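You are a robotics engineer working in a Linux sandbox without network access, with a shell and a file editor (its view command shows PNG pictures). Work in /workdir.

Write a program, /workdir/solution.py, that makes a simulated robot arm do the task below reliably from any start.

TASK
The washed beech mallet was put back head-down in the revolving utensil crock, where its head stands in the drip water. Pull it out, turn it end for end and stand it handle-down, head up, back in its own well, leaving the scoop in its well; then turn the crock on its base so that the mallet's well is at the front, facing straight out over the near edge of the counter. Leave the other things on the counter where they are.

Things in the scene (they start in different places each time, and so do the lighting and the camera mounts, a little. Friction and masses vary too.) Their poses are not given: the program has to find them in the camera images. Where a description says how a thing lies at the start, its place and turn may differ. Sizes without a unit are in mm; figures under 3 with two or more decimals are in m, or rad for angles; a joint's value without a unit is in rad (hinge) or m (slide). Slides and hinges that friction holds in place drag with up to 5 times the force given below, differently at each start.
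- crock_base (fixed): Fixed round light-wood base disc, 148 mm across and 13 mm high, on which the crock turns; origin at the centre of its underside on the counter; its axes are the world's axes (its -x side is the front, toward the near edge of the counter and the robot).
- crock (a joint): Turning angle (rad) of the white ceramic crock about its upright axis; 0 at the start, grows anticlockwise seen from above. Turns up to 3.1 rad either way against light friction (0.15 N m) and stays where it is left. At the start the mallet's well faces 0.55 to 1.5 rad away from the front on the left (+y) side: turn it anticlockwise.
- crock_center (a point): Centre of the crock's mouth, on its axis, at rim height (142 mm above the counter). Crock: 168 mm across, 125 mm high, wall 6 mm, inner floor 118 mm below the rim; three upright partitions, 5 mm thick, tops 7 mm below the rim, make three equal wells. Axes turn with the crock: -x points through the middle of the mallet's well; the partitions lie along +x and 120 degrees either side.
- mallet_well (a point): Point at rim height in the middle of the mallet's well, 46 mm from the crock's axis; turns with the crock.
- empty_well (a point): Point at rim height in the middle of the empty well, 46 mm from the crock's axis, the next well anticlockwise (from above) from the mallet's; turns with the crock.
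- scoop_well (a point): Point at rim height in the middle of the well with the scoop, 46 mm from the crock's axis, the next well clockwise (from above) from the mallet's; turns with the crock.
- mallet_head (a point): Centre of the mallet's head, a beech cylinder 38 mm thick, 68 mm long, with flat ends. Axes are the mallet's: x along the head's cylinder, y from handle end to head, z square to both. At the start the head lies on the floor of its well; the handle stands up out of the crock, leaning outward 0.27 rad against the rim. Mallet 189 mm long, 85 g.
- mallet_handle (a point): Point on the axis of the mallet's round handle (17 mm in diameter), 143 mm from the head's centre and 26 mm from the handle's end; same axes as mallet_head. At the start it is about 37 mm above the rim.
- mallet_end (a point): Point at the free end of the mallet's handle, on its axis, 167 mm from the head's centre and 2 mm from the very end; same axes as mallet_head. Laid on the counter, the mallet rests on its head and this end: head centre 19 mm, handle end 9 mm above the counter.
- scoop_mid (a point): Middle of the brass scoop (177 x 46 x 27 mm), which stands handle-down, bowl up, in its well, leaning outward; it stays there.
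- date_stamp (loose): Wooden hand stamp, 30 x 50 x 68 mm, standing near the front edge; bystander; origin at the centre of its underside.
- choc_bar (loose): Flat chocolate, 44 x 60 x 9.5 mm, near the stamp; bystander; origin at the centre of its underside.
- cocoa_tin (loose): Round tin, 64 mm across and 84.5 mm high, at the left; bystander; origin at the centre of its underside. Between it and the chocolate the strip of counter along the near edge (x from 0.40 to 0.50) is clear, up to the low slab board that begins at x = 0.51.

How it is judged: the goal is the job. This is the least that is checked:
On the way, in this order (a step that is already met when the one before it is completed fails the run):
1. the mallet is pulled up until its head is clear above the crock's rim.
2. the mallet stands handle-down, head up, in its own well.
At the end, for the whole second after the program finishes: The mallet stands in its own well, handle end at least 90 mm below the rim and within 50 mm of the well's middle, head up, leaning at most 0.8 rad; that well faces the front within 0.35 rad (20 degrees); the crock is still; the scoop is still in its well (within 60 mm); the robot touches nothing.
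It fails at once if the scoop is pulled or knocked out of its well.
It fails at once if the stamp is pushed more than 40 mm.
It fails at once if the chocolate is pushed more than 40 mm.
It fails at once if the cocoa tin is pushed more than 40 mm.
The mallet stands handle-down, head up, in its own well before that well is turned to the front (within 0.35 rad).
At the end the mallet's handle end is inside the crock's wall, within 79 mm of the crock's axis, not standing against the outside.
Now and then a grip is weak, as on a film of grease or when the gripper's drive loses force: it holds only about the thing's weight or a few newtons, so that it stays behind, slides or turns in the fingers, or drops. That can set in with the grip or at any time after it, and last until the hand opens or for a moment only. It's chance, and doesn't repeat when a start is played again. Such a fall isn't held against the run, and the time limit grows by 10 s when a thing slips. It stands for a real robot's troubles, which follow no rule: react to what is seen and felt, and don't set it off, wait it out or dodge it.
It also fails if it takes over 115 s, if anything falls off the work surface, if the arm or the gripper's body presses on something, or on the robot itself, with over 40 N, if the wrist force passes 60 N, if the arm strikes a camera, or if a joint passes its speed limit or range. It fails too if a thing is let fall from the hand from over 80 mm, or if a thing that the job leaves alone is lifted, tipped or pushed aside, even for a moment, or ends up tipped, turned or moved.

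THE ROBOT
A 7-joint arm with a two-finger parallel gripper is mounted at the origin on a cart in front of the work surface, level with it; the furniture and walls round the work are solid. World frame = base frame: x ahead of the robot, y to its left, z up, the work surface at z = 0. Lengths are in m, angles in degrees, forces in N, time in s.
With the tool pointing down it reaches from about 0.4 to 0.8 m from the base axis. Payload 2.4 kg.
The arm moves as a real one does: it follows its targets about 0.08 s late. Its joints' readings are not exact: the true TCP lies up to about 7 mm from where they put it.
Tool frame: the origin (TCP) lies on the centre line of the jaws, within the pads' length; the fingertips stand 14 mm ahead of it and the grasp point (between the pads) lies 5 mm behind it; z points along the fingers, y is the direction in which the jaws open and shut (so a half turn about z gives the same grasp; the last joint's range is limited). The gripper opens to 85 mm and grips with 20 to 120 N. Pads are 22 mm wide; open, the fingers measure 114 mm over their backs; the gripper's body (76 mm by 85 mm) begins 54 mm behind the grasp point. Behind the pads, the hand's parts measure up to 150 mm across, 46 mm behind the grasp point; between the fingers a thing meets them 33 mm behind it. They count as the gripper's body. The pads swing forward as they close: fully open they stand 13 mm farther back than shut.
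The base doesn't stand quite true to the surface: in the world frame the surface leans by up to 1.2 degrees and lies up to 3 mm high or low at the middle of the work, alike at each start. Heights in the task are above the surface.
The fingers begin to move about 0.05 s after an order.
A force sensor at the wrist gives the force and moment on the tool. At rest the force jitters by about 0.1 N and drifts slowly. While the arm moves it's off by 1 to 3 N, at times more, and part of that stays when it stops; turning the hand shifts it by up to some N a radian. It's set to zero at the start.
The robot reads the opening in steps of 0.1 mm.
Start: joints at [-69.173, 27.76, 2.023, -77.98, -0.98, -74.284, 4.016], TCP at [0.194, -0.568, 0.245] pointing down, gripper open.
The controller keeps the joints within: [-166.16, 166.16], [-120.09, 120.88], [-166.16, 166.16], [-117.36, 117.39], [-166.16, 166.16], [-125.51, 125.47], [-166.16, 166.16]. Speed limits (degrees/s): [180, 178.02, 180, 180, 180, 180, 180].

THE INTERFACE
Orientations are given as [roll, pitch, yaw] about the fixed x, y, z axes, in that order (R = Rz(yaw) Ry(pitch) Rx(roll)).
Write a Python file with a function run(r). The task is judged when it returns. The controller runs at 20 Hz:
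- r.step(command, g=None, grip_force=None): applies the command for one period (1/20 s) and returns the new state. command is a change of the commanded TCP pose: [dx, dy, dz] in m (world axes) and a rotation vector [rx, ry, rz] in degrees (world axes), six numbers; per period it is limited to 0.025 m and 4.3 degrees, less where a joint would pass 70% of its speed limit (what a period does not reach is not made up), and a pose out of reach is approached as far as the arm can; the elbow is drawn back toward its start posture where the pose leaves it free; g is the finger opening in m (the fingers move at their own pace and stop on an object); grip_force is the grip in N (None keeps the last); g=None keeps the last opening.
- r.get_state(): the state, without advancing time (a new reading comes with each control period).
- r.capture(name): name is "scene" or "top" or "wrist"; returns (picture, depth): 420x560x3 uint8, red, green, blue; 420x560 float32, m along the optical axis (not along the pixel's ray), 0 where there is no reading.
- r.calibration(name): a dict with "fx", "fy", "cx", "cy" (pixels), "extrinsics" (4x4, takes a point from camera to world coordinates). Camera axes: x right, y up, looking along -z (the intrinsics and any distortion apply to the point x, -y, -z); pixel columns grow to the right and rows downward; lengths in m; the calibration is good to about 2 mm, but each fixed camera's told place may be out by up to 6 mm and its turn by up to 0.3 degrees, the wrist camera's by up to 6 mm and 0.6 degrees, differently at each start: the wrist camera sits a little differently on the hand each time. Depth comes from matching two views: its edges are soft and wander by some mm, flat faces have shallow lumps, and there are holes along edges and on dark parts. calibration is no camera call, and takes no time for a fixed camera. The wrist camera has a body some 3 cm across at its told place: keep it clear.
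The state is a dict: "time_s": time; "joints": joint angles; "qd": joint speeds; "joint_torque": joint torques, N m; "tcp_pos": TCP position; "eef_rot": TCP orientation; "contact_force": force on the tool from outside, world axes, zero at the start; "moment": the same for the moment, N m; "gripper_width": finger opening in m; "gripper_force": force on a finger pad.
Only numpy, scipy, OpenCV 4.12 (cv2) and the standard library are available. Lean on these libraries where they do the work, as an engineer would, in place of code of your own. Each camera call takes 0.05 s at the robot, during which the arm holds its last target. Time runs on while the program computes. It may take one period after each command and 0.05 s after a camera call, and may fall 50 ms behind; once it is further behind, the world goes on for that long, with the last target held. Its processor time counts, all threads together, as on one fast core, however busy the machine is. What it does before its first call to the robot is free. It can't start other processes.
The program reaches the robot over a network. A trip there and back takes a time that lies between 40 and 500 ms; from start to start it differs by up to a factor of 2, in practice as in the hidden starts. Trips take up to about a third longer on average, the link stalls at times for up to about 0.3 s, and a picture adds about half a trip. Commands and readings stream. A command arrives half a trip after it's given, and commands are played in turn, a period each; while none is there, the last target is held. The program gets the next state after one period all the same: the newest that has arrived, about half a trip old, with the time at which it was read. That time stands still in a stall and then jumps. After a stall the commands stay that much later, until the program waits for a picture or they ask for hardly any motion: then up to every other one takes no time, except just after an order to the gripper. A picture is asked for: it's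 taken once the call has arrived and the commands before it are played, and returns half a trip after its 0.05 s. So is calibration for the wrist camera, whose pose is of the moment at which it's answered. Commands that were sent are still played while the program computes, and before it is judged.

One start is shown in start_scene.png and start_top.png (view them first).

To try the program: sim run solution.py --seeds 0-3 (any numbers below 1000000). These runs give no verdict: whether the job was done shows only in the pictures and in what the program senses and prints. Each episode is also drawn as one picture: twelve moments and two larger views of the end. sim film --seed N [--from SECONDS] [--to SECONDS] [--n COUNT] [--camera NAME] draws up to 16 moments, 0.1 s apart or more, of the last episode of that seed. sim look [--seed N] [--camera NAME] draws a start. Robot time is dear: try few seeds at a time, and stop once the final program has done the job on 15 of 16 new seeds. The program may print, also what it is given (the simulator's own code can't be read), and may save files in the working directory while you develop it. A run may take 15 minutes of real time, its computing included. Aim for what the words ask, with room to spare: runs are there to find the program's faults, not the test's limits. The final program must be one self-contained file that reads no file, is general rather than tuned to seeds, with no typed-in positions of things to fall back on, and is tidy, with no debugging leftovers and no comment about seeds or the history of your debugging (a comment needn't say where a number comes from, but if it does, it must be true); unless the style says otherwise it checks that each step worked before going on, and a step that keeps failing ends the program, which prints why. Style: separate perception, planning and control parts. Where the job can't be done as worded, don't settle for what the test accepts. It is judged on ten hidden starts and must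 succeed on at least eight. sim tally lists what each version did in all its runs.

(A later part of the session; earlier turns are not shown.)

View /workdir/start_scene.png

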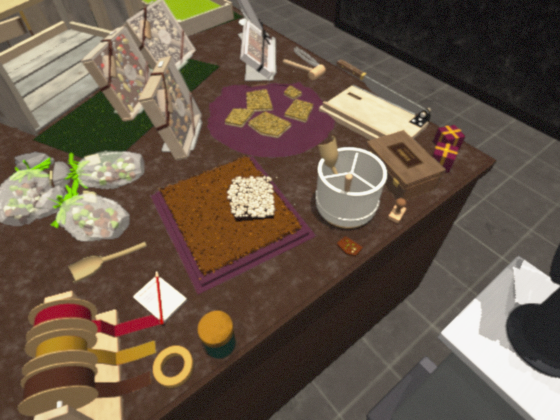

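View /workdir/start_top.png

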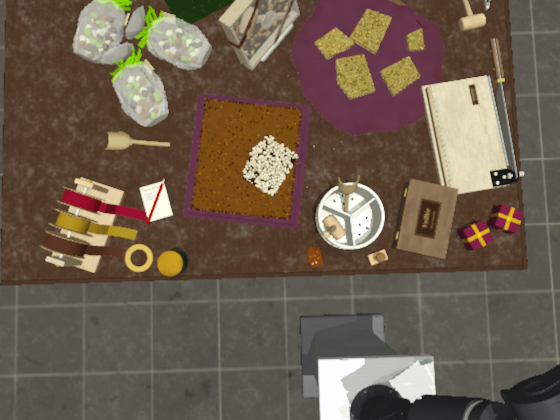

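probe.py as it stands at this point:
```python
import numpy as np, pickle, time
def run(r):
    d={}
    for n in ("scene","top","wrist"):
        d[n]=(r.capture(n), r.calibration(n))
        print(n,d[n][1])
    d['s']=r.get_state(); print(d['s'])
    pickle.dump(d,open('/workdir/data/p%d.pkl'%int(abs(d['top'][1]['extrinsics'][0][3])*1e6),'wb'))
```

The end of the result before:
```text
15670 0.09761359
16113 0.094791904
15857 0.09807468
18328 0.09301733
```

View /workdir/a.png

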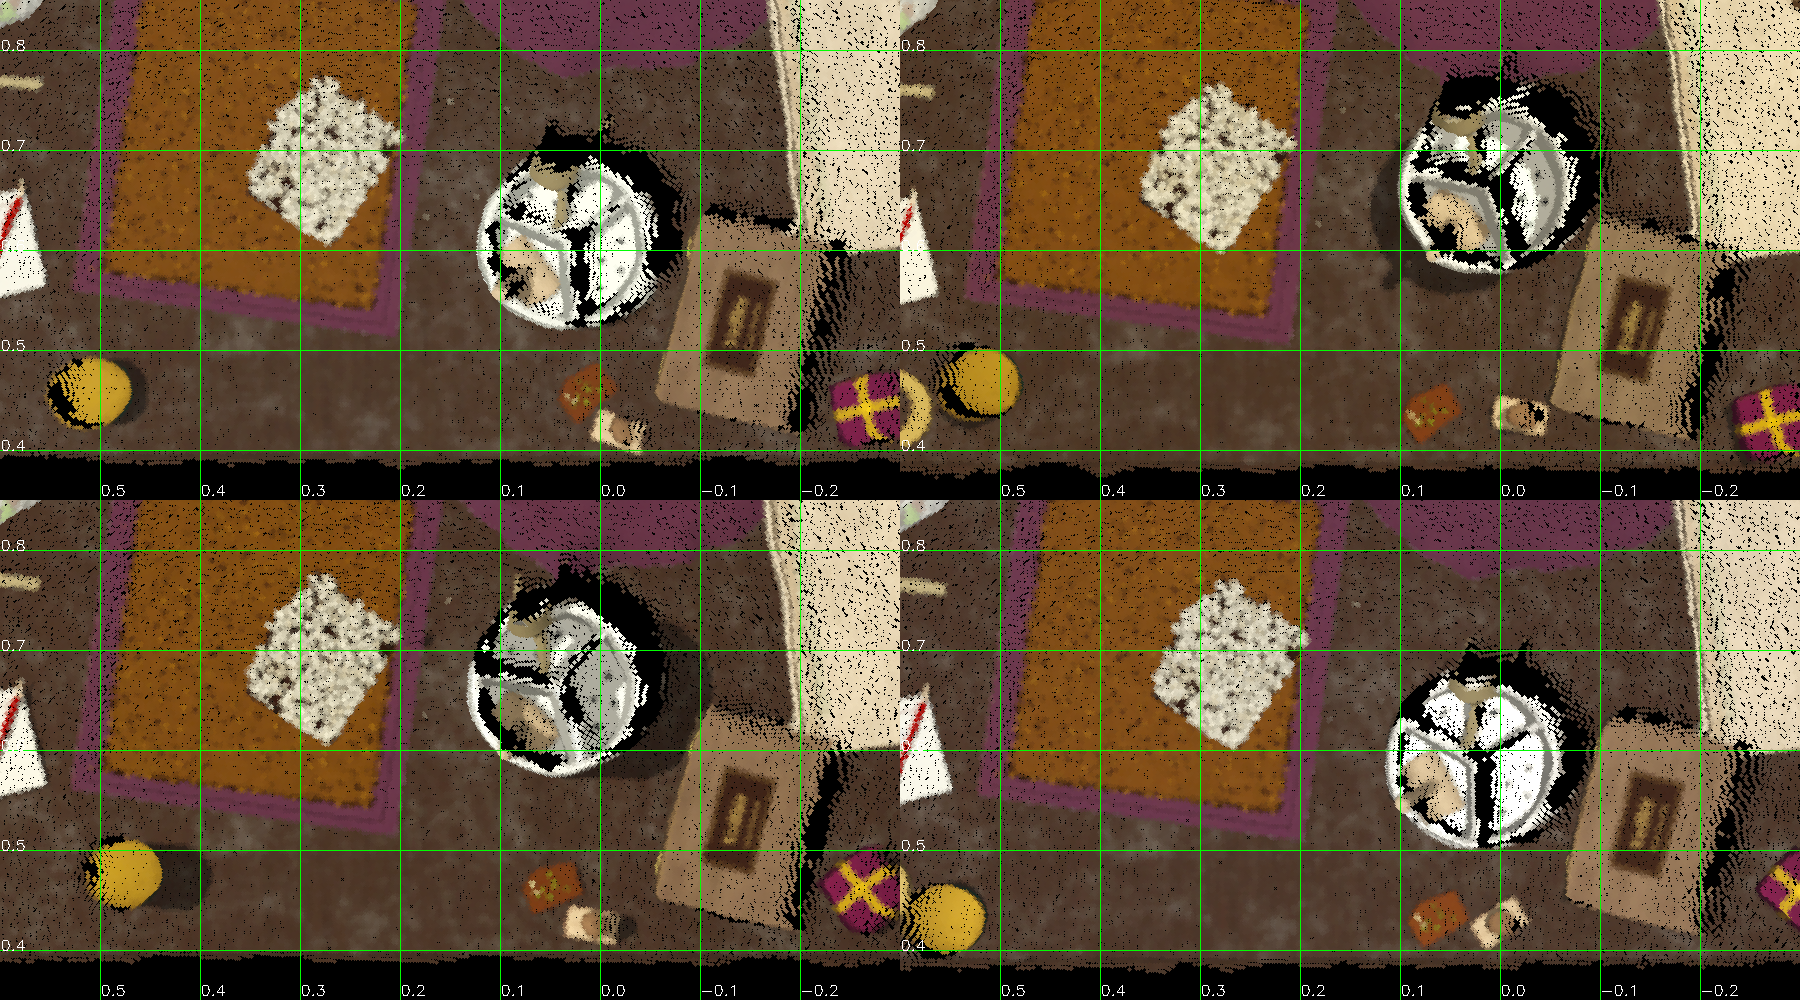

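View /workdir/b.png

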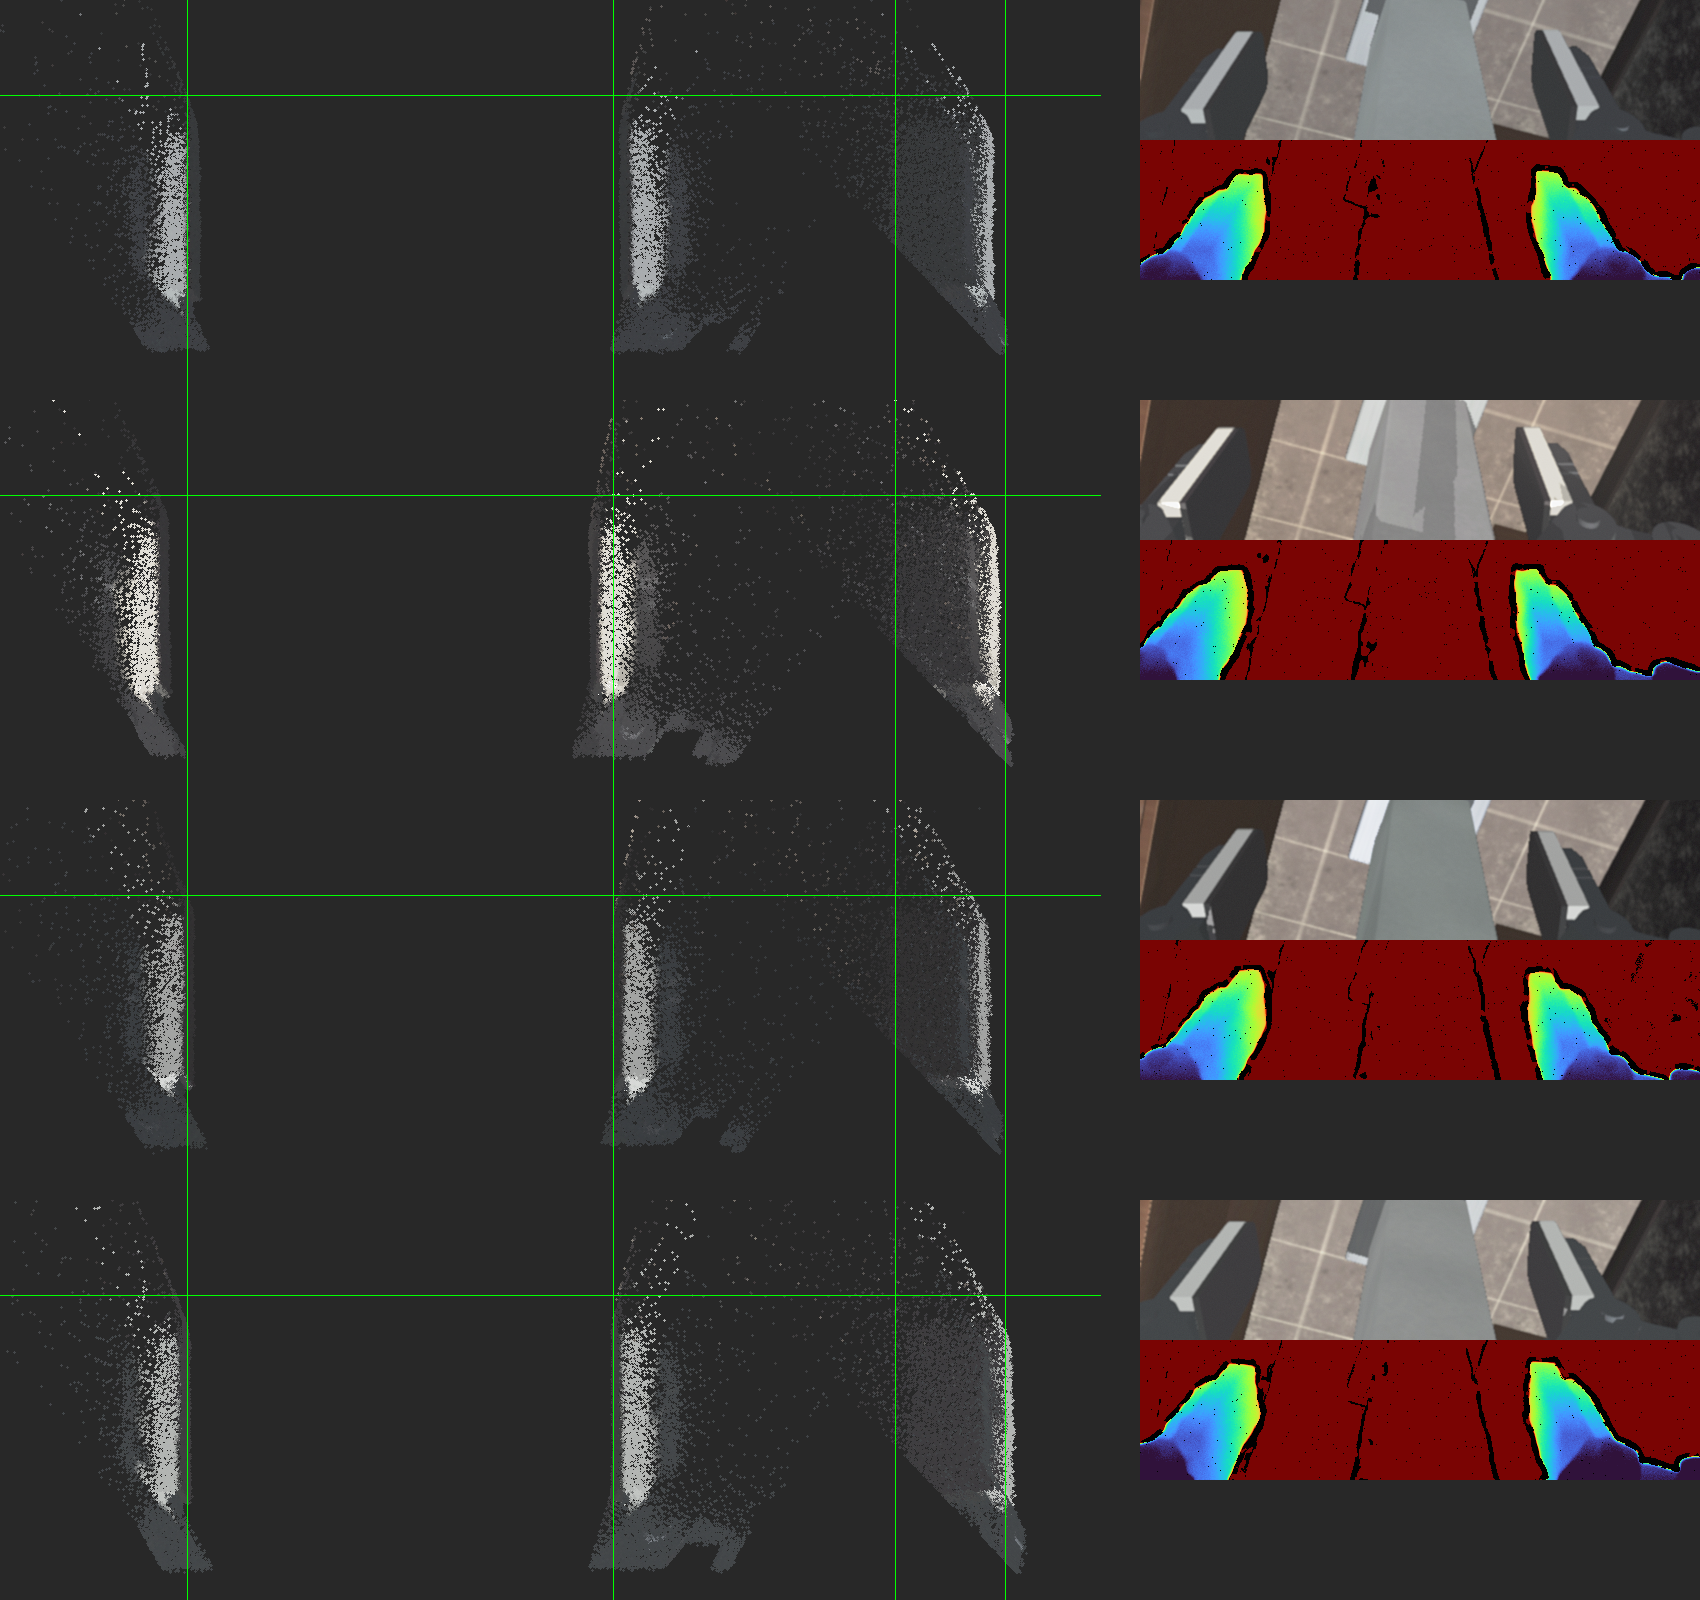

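```bash
cd /workdir; cat > probe.py <<'E'
import numpy as np, pickle, cv2
from scipy.spatial.transform import Rotation as R
def cloud(d,c):
    v,u=np.indices(d.shape)
    P=np.stack([(u-c['cx'])/c['fx']*d,-(v-c['cy'])/c['fy']*d,-d],-1)
    E=c['extrinsics'];return P@E[:3,:3].T+E[:3,3]
def ori(yaw,tilt): return R.from_euler('z',yaw,degrees=True)*R.from_euler('y',tilt,degrees=True)*R.from_euler('x',180,degrees=True)
def run(r):
    D={'log':[],'v':[]}
    for n in ("top","wrist"): D[n]=(r.capture(n), r.calibration(n))
    D['s']=r.get_state()
    (im,d),c=D['top'];P=cloud(d,c)
    m=(d>0)&(P[...,2]>.115)&(P[...,2]<.16)&(im.min(2)>.8*im.max(2))&(P[...,0]>.35)
    H,_,_=np.histogram2d(P[m][:,0],P[m][:,1],[np.arange(.3,1,.004),np.arange(-.5,.5,.004)])
    k=np.zeros((51,51),'f4');cv2.circle(k,(25,25),20,1,2)
    s=cv2.filter2D((H>0).astype('f4'),-1,k);i,j=np.unravel_index(s.argmax(),s.shape);C=np.array([.302+.004*i,-.498+.004*j,0]);print(C)
    def go(p,q):
        s=r.get_state();p0=s['tcp_pos'];q0=R.from_euler('xyz',s['eef_rot'],degrees=True);w=(q*q0.inv()).as_rotvec(degrees=True)
        n=int(max(np.linalg.norm(p-p0)/.012,np.linalg.norm(w)/2.2,8));f=np.diff((1-np.cos(np.linspace(0,np.pi,n+1)))/2)
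        for a in f: D['log'].append(r.step(np.r_[(p-p0)*a,w*a]))
        for a in range(14): D['log'].append(r.step(np.zeros(6)))
        s=r.get_state();print(s['time_s'],(s['tcp_pos']-p).round(4),s['joints'].round(),s['contact_force'].round(1))
    def snap(): D['v'].append((r.capture('wrist'),r.calibration('wrist'),r.get_state()))
    go(np.array([.45,-.3,.33]),ori(-50,0))
    go(C+[-.04,.03,.28],ori(-50,0));snap()
    go(C+[-.04,.05,.27],ori(-55,28));snap()
    go(C+[-.08,.09,.26],ori(-55,-30));snap()
    go(np.array([.46,.3,.2]),ori(-90,-45))
    go(np.array([.46,.25,.25]),ori(0,0))
    go(np.array([.46,.2,.15]),ori(90,-35));snap()
    pickle.dump(D,open('/workdir/data/q%d.pkl'%int(abs(c['extrinsics'][0][3])*1e6),'wb'))
E
sim run probe.py --seeds 1-2
cat > v3.py <<'E'
import pickle,numpy as np,cv2,glob
from probe import cloud
cols=[]
for f in sorted(glob.glob('data/q*')):
    D=pickle.load(open(f,'rb'));rows=[]
    for (im,d),c,s in D['v']:
        P=cloud(d,c);h=cv2.applyColorMap(np.clip((P[...,2]+.02)/.25*255,0,255).astype('u1'),cv2.COLORMAP_TURBO);h[d==0]=0
        rows.append(np.hstack([im[...,::-1],h]))
    cols.append(np.vstack(rows))
cv2.imwrite('a.png',np.hstack(cols))
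E
python3 v3.py; ls pics
```

View /workdir/a.png

```text
seed 1: ran (20.7 s)
  peaks (forces smoothed over 0.04 s; joint_speed as a share of its limit): {'wrist_N': 1.36, 'joint_speed': 0.64}
  printed:
    [0.662 0.018 0.   ]
    3.25 [-0.0005 -0.0006 -0.    ] [-37.  16.  10. -82.  -3. -82.  22.] [ 0.5  0.5 -0.1]
    5.5417 [ 0.0004 -0.0003  0.0005] [ -1.  28.  14. -72.  -6. -80.  62.] [0.5 0.4 0.2]
    7.5833 [0.0001 0.0001 0.0008] [-11.  40.  19. -57.  12. -99.  61.] [ 0.3  0.  -0.5]
    10.3417 [-0.     -0.0015 -0.0002] [ 30.  23.  -3. -93. -32. -64.  97.] [0.1 0.7 0.4]
    12.725 [ 0.0003 -0.0007  0.0003] [ 53.  47.  -4. -70. -25. -99. 143.] [-0.3  0.7  0.7]
    15.65 [-0.0002  0.0006 -0.0003] [ 29.  18.   4. -92.  -1. -71.  33.] [ 0.5  1.2 -0.2]
    18.4917 [0.0001 0.0001 0.0002] [  -2.   20.   10. -109.   40.  -54. -108.] [-1.   1.3  0.6]
seed 2: ran (20.25 s)
  peaks (forces smoothed over 0.04 s; joint_speed as a share of its limit): {'wrist_N': 1.5, 'joint_speed': 0.64}
  printed:
    [0.658 0.046 0.   ]
    3.075 [-0.0004 -0.0005 -0.    ] [-37.  16.   9. -82.  -3. -82.  22.] [ 0.  -0.  -0.1]
    5.4833 [ 0.0003 -0.0002  0.0003] [  2.  28.  14. -73.  -6. -80.  65.] [-0.1  0.3  0. ]
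    7.4417 [0.     0.0004 0.0007] [ -9.  39.  19. -58.  13. -97.  63.] [ 0.  -0.1 -0.1]
    10.0417 [ 0.0001 -0.0012 -0.0003] [ 33.  24.  -3. -91. -32. -66.  99.] [-0.1  0.2  0.2]
    12.375 [ 0.0003 -0.0007  0.0006] [ 53.  47.  -5. -70. -25. -99. 143.] [0.1 0.1 0.1]
    15.275 [-0.0003  0.0006 -0.0005] [ 29.  18.   4. -92.  -1. -70.  33.] [-0.2  0.5 -0. ]
    18.1333 [0.0001 0.     0.0002] [  -2.   20.   10. -109.   40.  -54. -108.] [-0.6  0.3  0.2]
seed 1 drawn, picture: /workdir/pics/film_6_1.png
seed 2 drawn, picture: /workdir/pics/film_6_2.png
2 run
film_6_1.png
film_6_2.png
```

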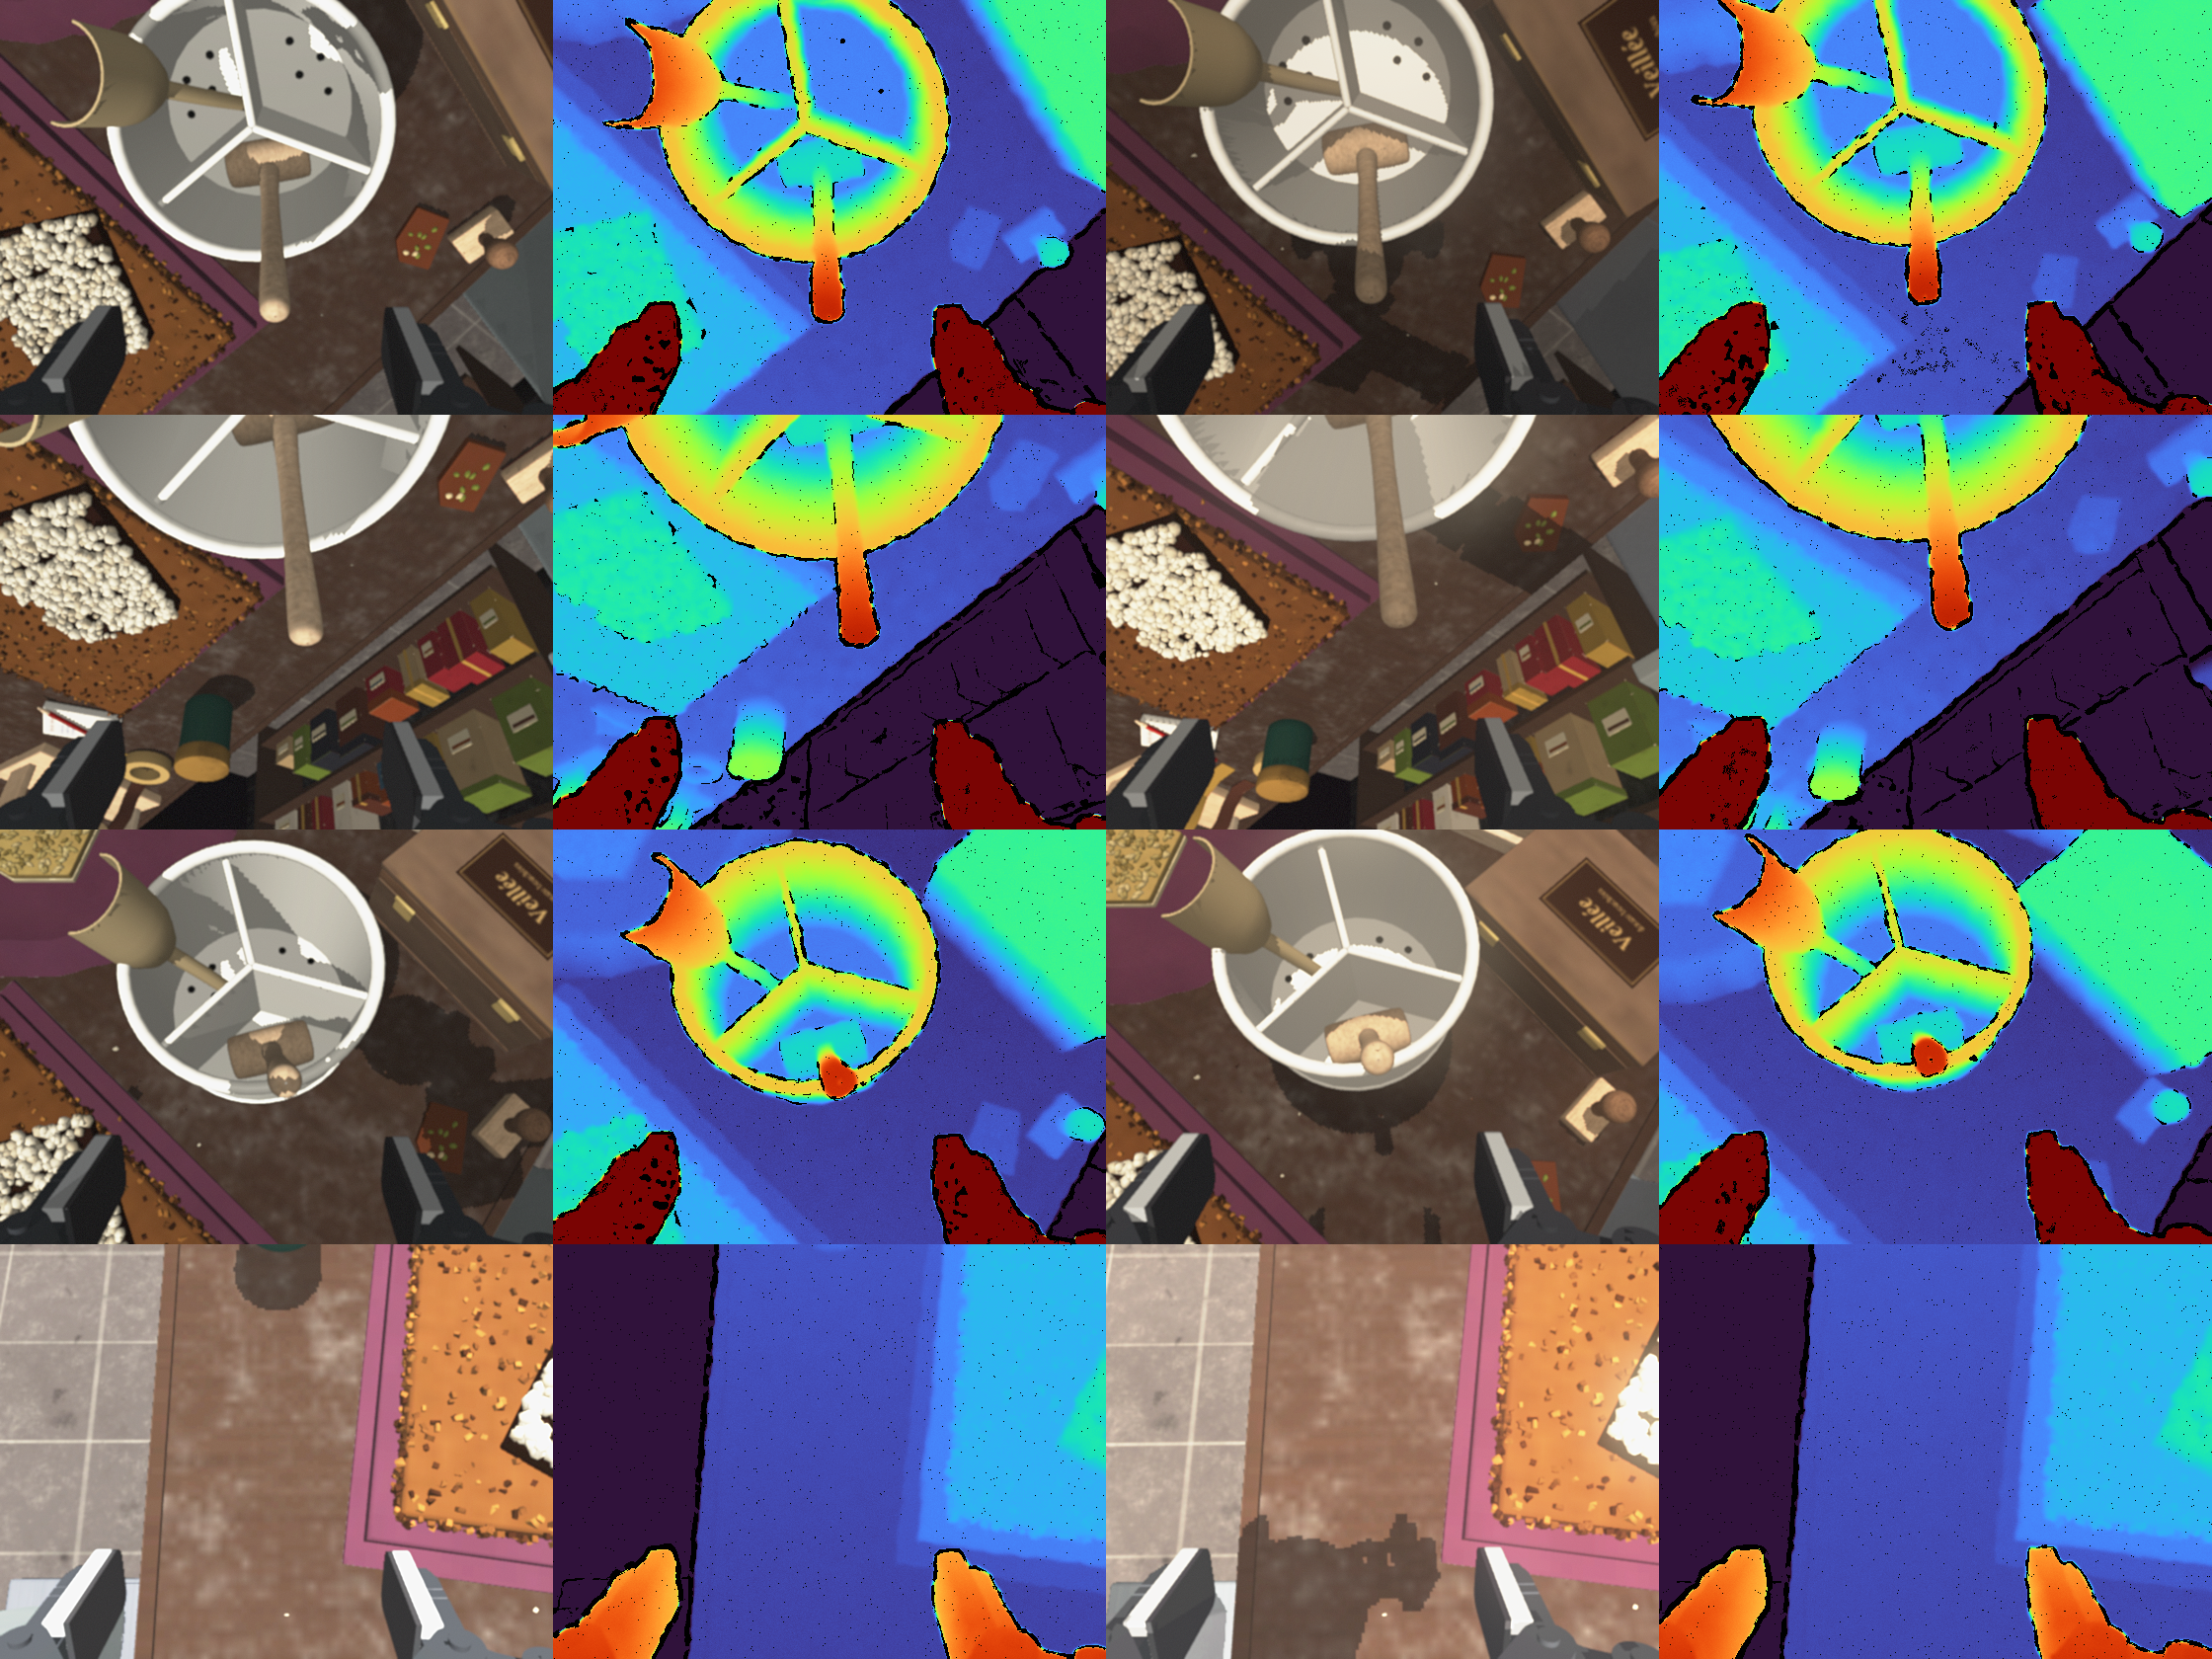

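```bash
cd /workdir; cat > fk.py <<'E'
import pickle,numpy as np,glob,itertools,cv2
from scipy.spatial.transform import Rotation as R
from probe import cloud
fs=sorted(glob.glob('data/q*'))
D=pickle.load(open(fs[0],'rb'));L=D['log'][::3]
Q=np.radians([s['joints'] for s in L]);P=np.array([s['tcp_pos'] for s in L]);O=R.from_euler('xyz',[s['eef_rot'] for s in L],degrees=True)
best=[]
for sg in itertools.product([1,-1],repeat=7):
    A=R.identity(len(Q));As=[]
    for i,a in enumerate('zyzyzyz'): A=A*R.from_euler(a,sg[i]*Q[:,i:i+1]);As.append(A)
    e=A.inv()*O;best.append(((e*e.mean().inv()).magnitude().max(),sg,e.mean().as_euler('xyz',degrees=True),As))
best.sort(key=lambda b:b[0])
for b in best[:2]:
    print(b[:3]);As=b[3]
    M=np.concatenate([As[i].as_matrix()[:,:,k] for i,k in ((0,[0,1,2]),(2,[0,1,2]),(4,[0,1,2]),(6,[0,1,2]),(3,[0]),(5,[0]))],2).reshape(-1,14)
    x=np.linalg.lstsq(M,P.ravel())[0];print(x.round(4),np.abs(M@x-P.ravel()).max())
out=[]
for f in fs:
    D=pickle.load(open(f,'rb'))
    (im,d),c,s=D['v'][0];P=cloud(d,c);hsv=cv2.cvtColor(cv2.blur(im,(3,3)).astype('f4')/255,cv2.COLOR_RGB2HSV)
    for n,(u,v) in dict(handle=(272,230),head=(250,165),scoop=(100,60),wall=(220,215),table=(330,290)).items(): print(n,hsv[v-3:v+3,u-3:u+3].mean((0,1)),hsv[v-3:v+3,u-3:u+3].std((0,1)),P[v,u])
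    cm=lambda a:cv2.applyColorMap(np.clip(a*255,0,255).astype('u1'),cv2.COLORMAP_TURBO)
    out.append(np.hstack([cm(hsv[...,0]/60),cm(hsv[...,1]/.6)]))
    o=np.zeros((420,1120,3),'u1')
    for k in range(3):
        (im,d),c,s=D['v'][k];P=cloud(d,c);hsv=cv2.cvtColor(im.astype('f4')/255,cv2.COLOR_RGB2HSV)
        C=np.array([.66,.03,0]);p=P-C;m=(d>0)&(np.hypot(p[...,0],p[...,1])<.14)&(p[...,2]>.015)&(p[...,2]<.22)
        a=p[m&(p[...,2]>.125)];o[np.clip(210-a[:,0]*1800,0,419).astype(int),np.clip(280-a[:,1]*1800,0,559).astype(int),k]=255
        a=p[m&(hsv[...,1]>.25)&(p[...,0]<.0)];rr=-a[:,0]*.77+a[:,1]*.64;o[np.clip(419-a[:,2]*1800,0,419).astype(int),np.clip(760+rr*1800,560,1119).astype(int),k]=255
    out.append(o)
cv2.imwrite('a.png',np.vstack(out))
E
python3 fk.py
```

View /workdir/a.png

View /workdir/pics/film_6_1.png

```text
(np.float64(1.5704482820073268e-15), (1, 1, 1, -1, 1, -1, 1), array([-2.54444375e-14,  0.00000000e+00,  1.79965088e+02]))
[-0.      0.0764  0.2676 -0.     -0.0644  0.4399  0.     -0.0463  0.4066
  0.     -0.      0.3003 -0.      0.    ] 9.71445146547012e-16
(np.float64(0.4797352308645026), (1, 1, -1, -1, 1, -1, 1), array([  3.11903549,  -1.76730044, 169.38665006]))
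[ 0.4449  0.0741  0.6065 -0.3056 -0.0069  0.1863  0.2661 -0.0401  0.2272
  0.0879 -0.0019  0.3809 -0.0605 -0.2108] 0.12001043148923668
handle [32.24083     0.3038624   0.41688463] [0.84593105 0.00426886 0.01256601] [0.60218176 0.09356599 0.14063494]
head [32.04353     0.33230308  0.5008714 ] [0.6663379  0.00399031 0.00458554] [0.6307988  0.08952579 0.05964633]
scoop [32.32621     0.36584723  0.5388888 ] [7.140791   0.01109215 0.18895192] [0.73976405 0.07749752 0.13768358]
wall [46.96788     0.08284973  0.47592607] [2.3384762e+00 3.6884218e-03 1.8836181e-03] [0.62644794 0.12775658 0.08441156]
table [22.136297    0.32758543  0.29694995] [1.0881867  0.01645734 0.0074298 ] [4.85117081e-01 1.52261689e-01 4.36342416e-04]
handle [30.902758    0.35589206  0.50217867] [0.5102092  0.00467687 0.01472968] [0.60984655 0.06064981 0.15595923]
head [30.837301    0.37437686  0.70141625] [0.43369892 0.00345317 0.01967641] [0.63482717 0.06198044 0.05843365]
scoop [36.764458    0.37800822  0.45762524] [0.7428443  0.00290785 0.00274501] [0.73169683 0.03797942 0.18142697]
wall [38.034954    0.14673251  0.5493464 ] [1.1531510e+00 4.3908386e-03 1.0838642e-03] [0.63317007 0.09145999 0.10676348]
table [22.81826     0.373214    0.24880177] [1.0590154  0.0139023  0.00417938] [ 0.48869768  0.12485211 -0.00083551]
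```

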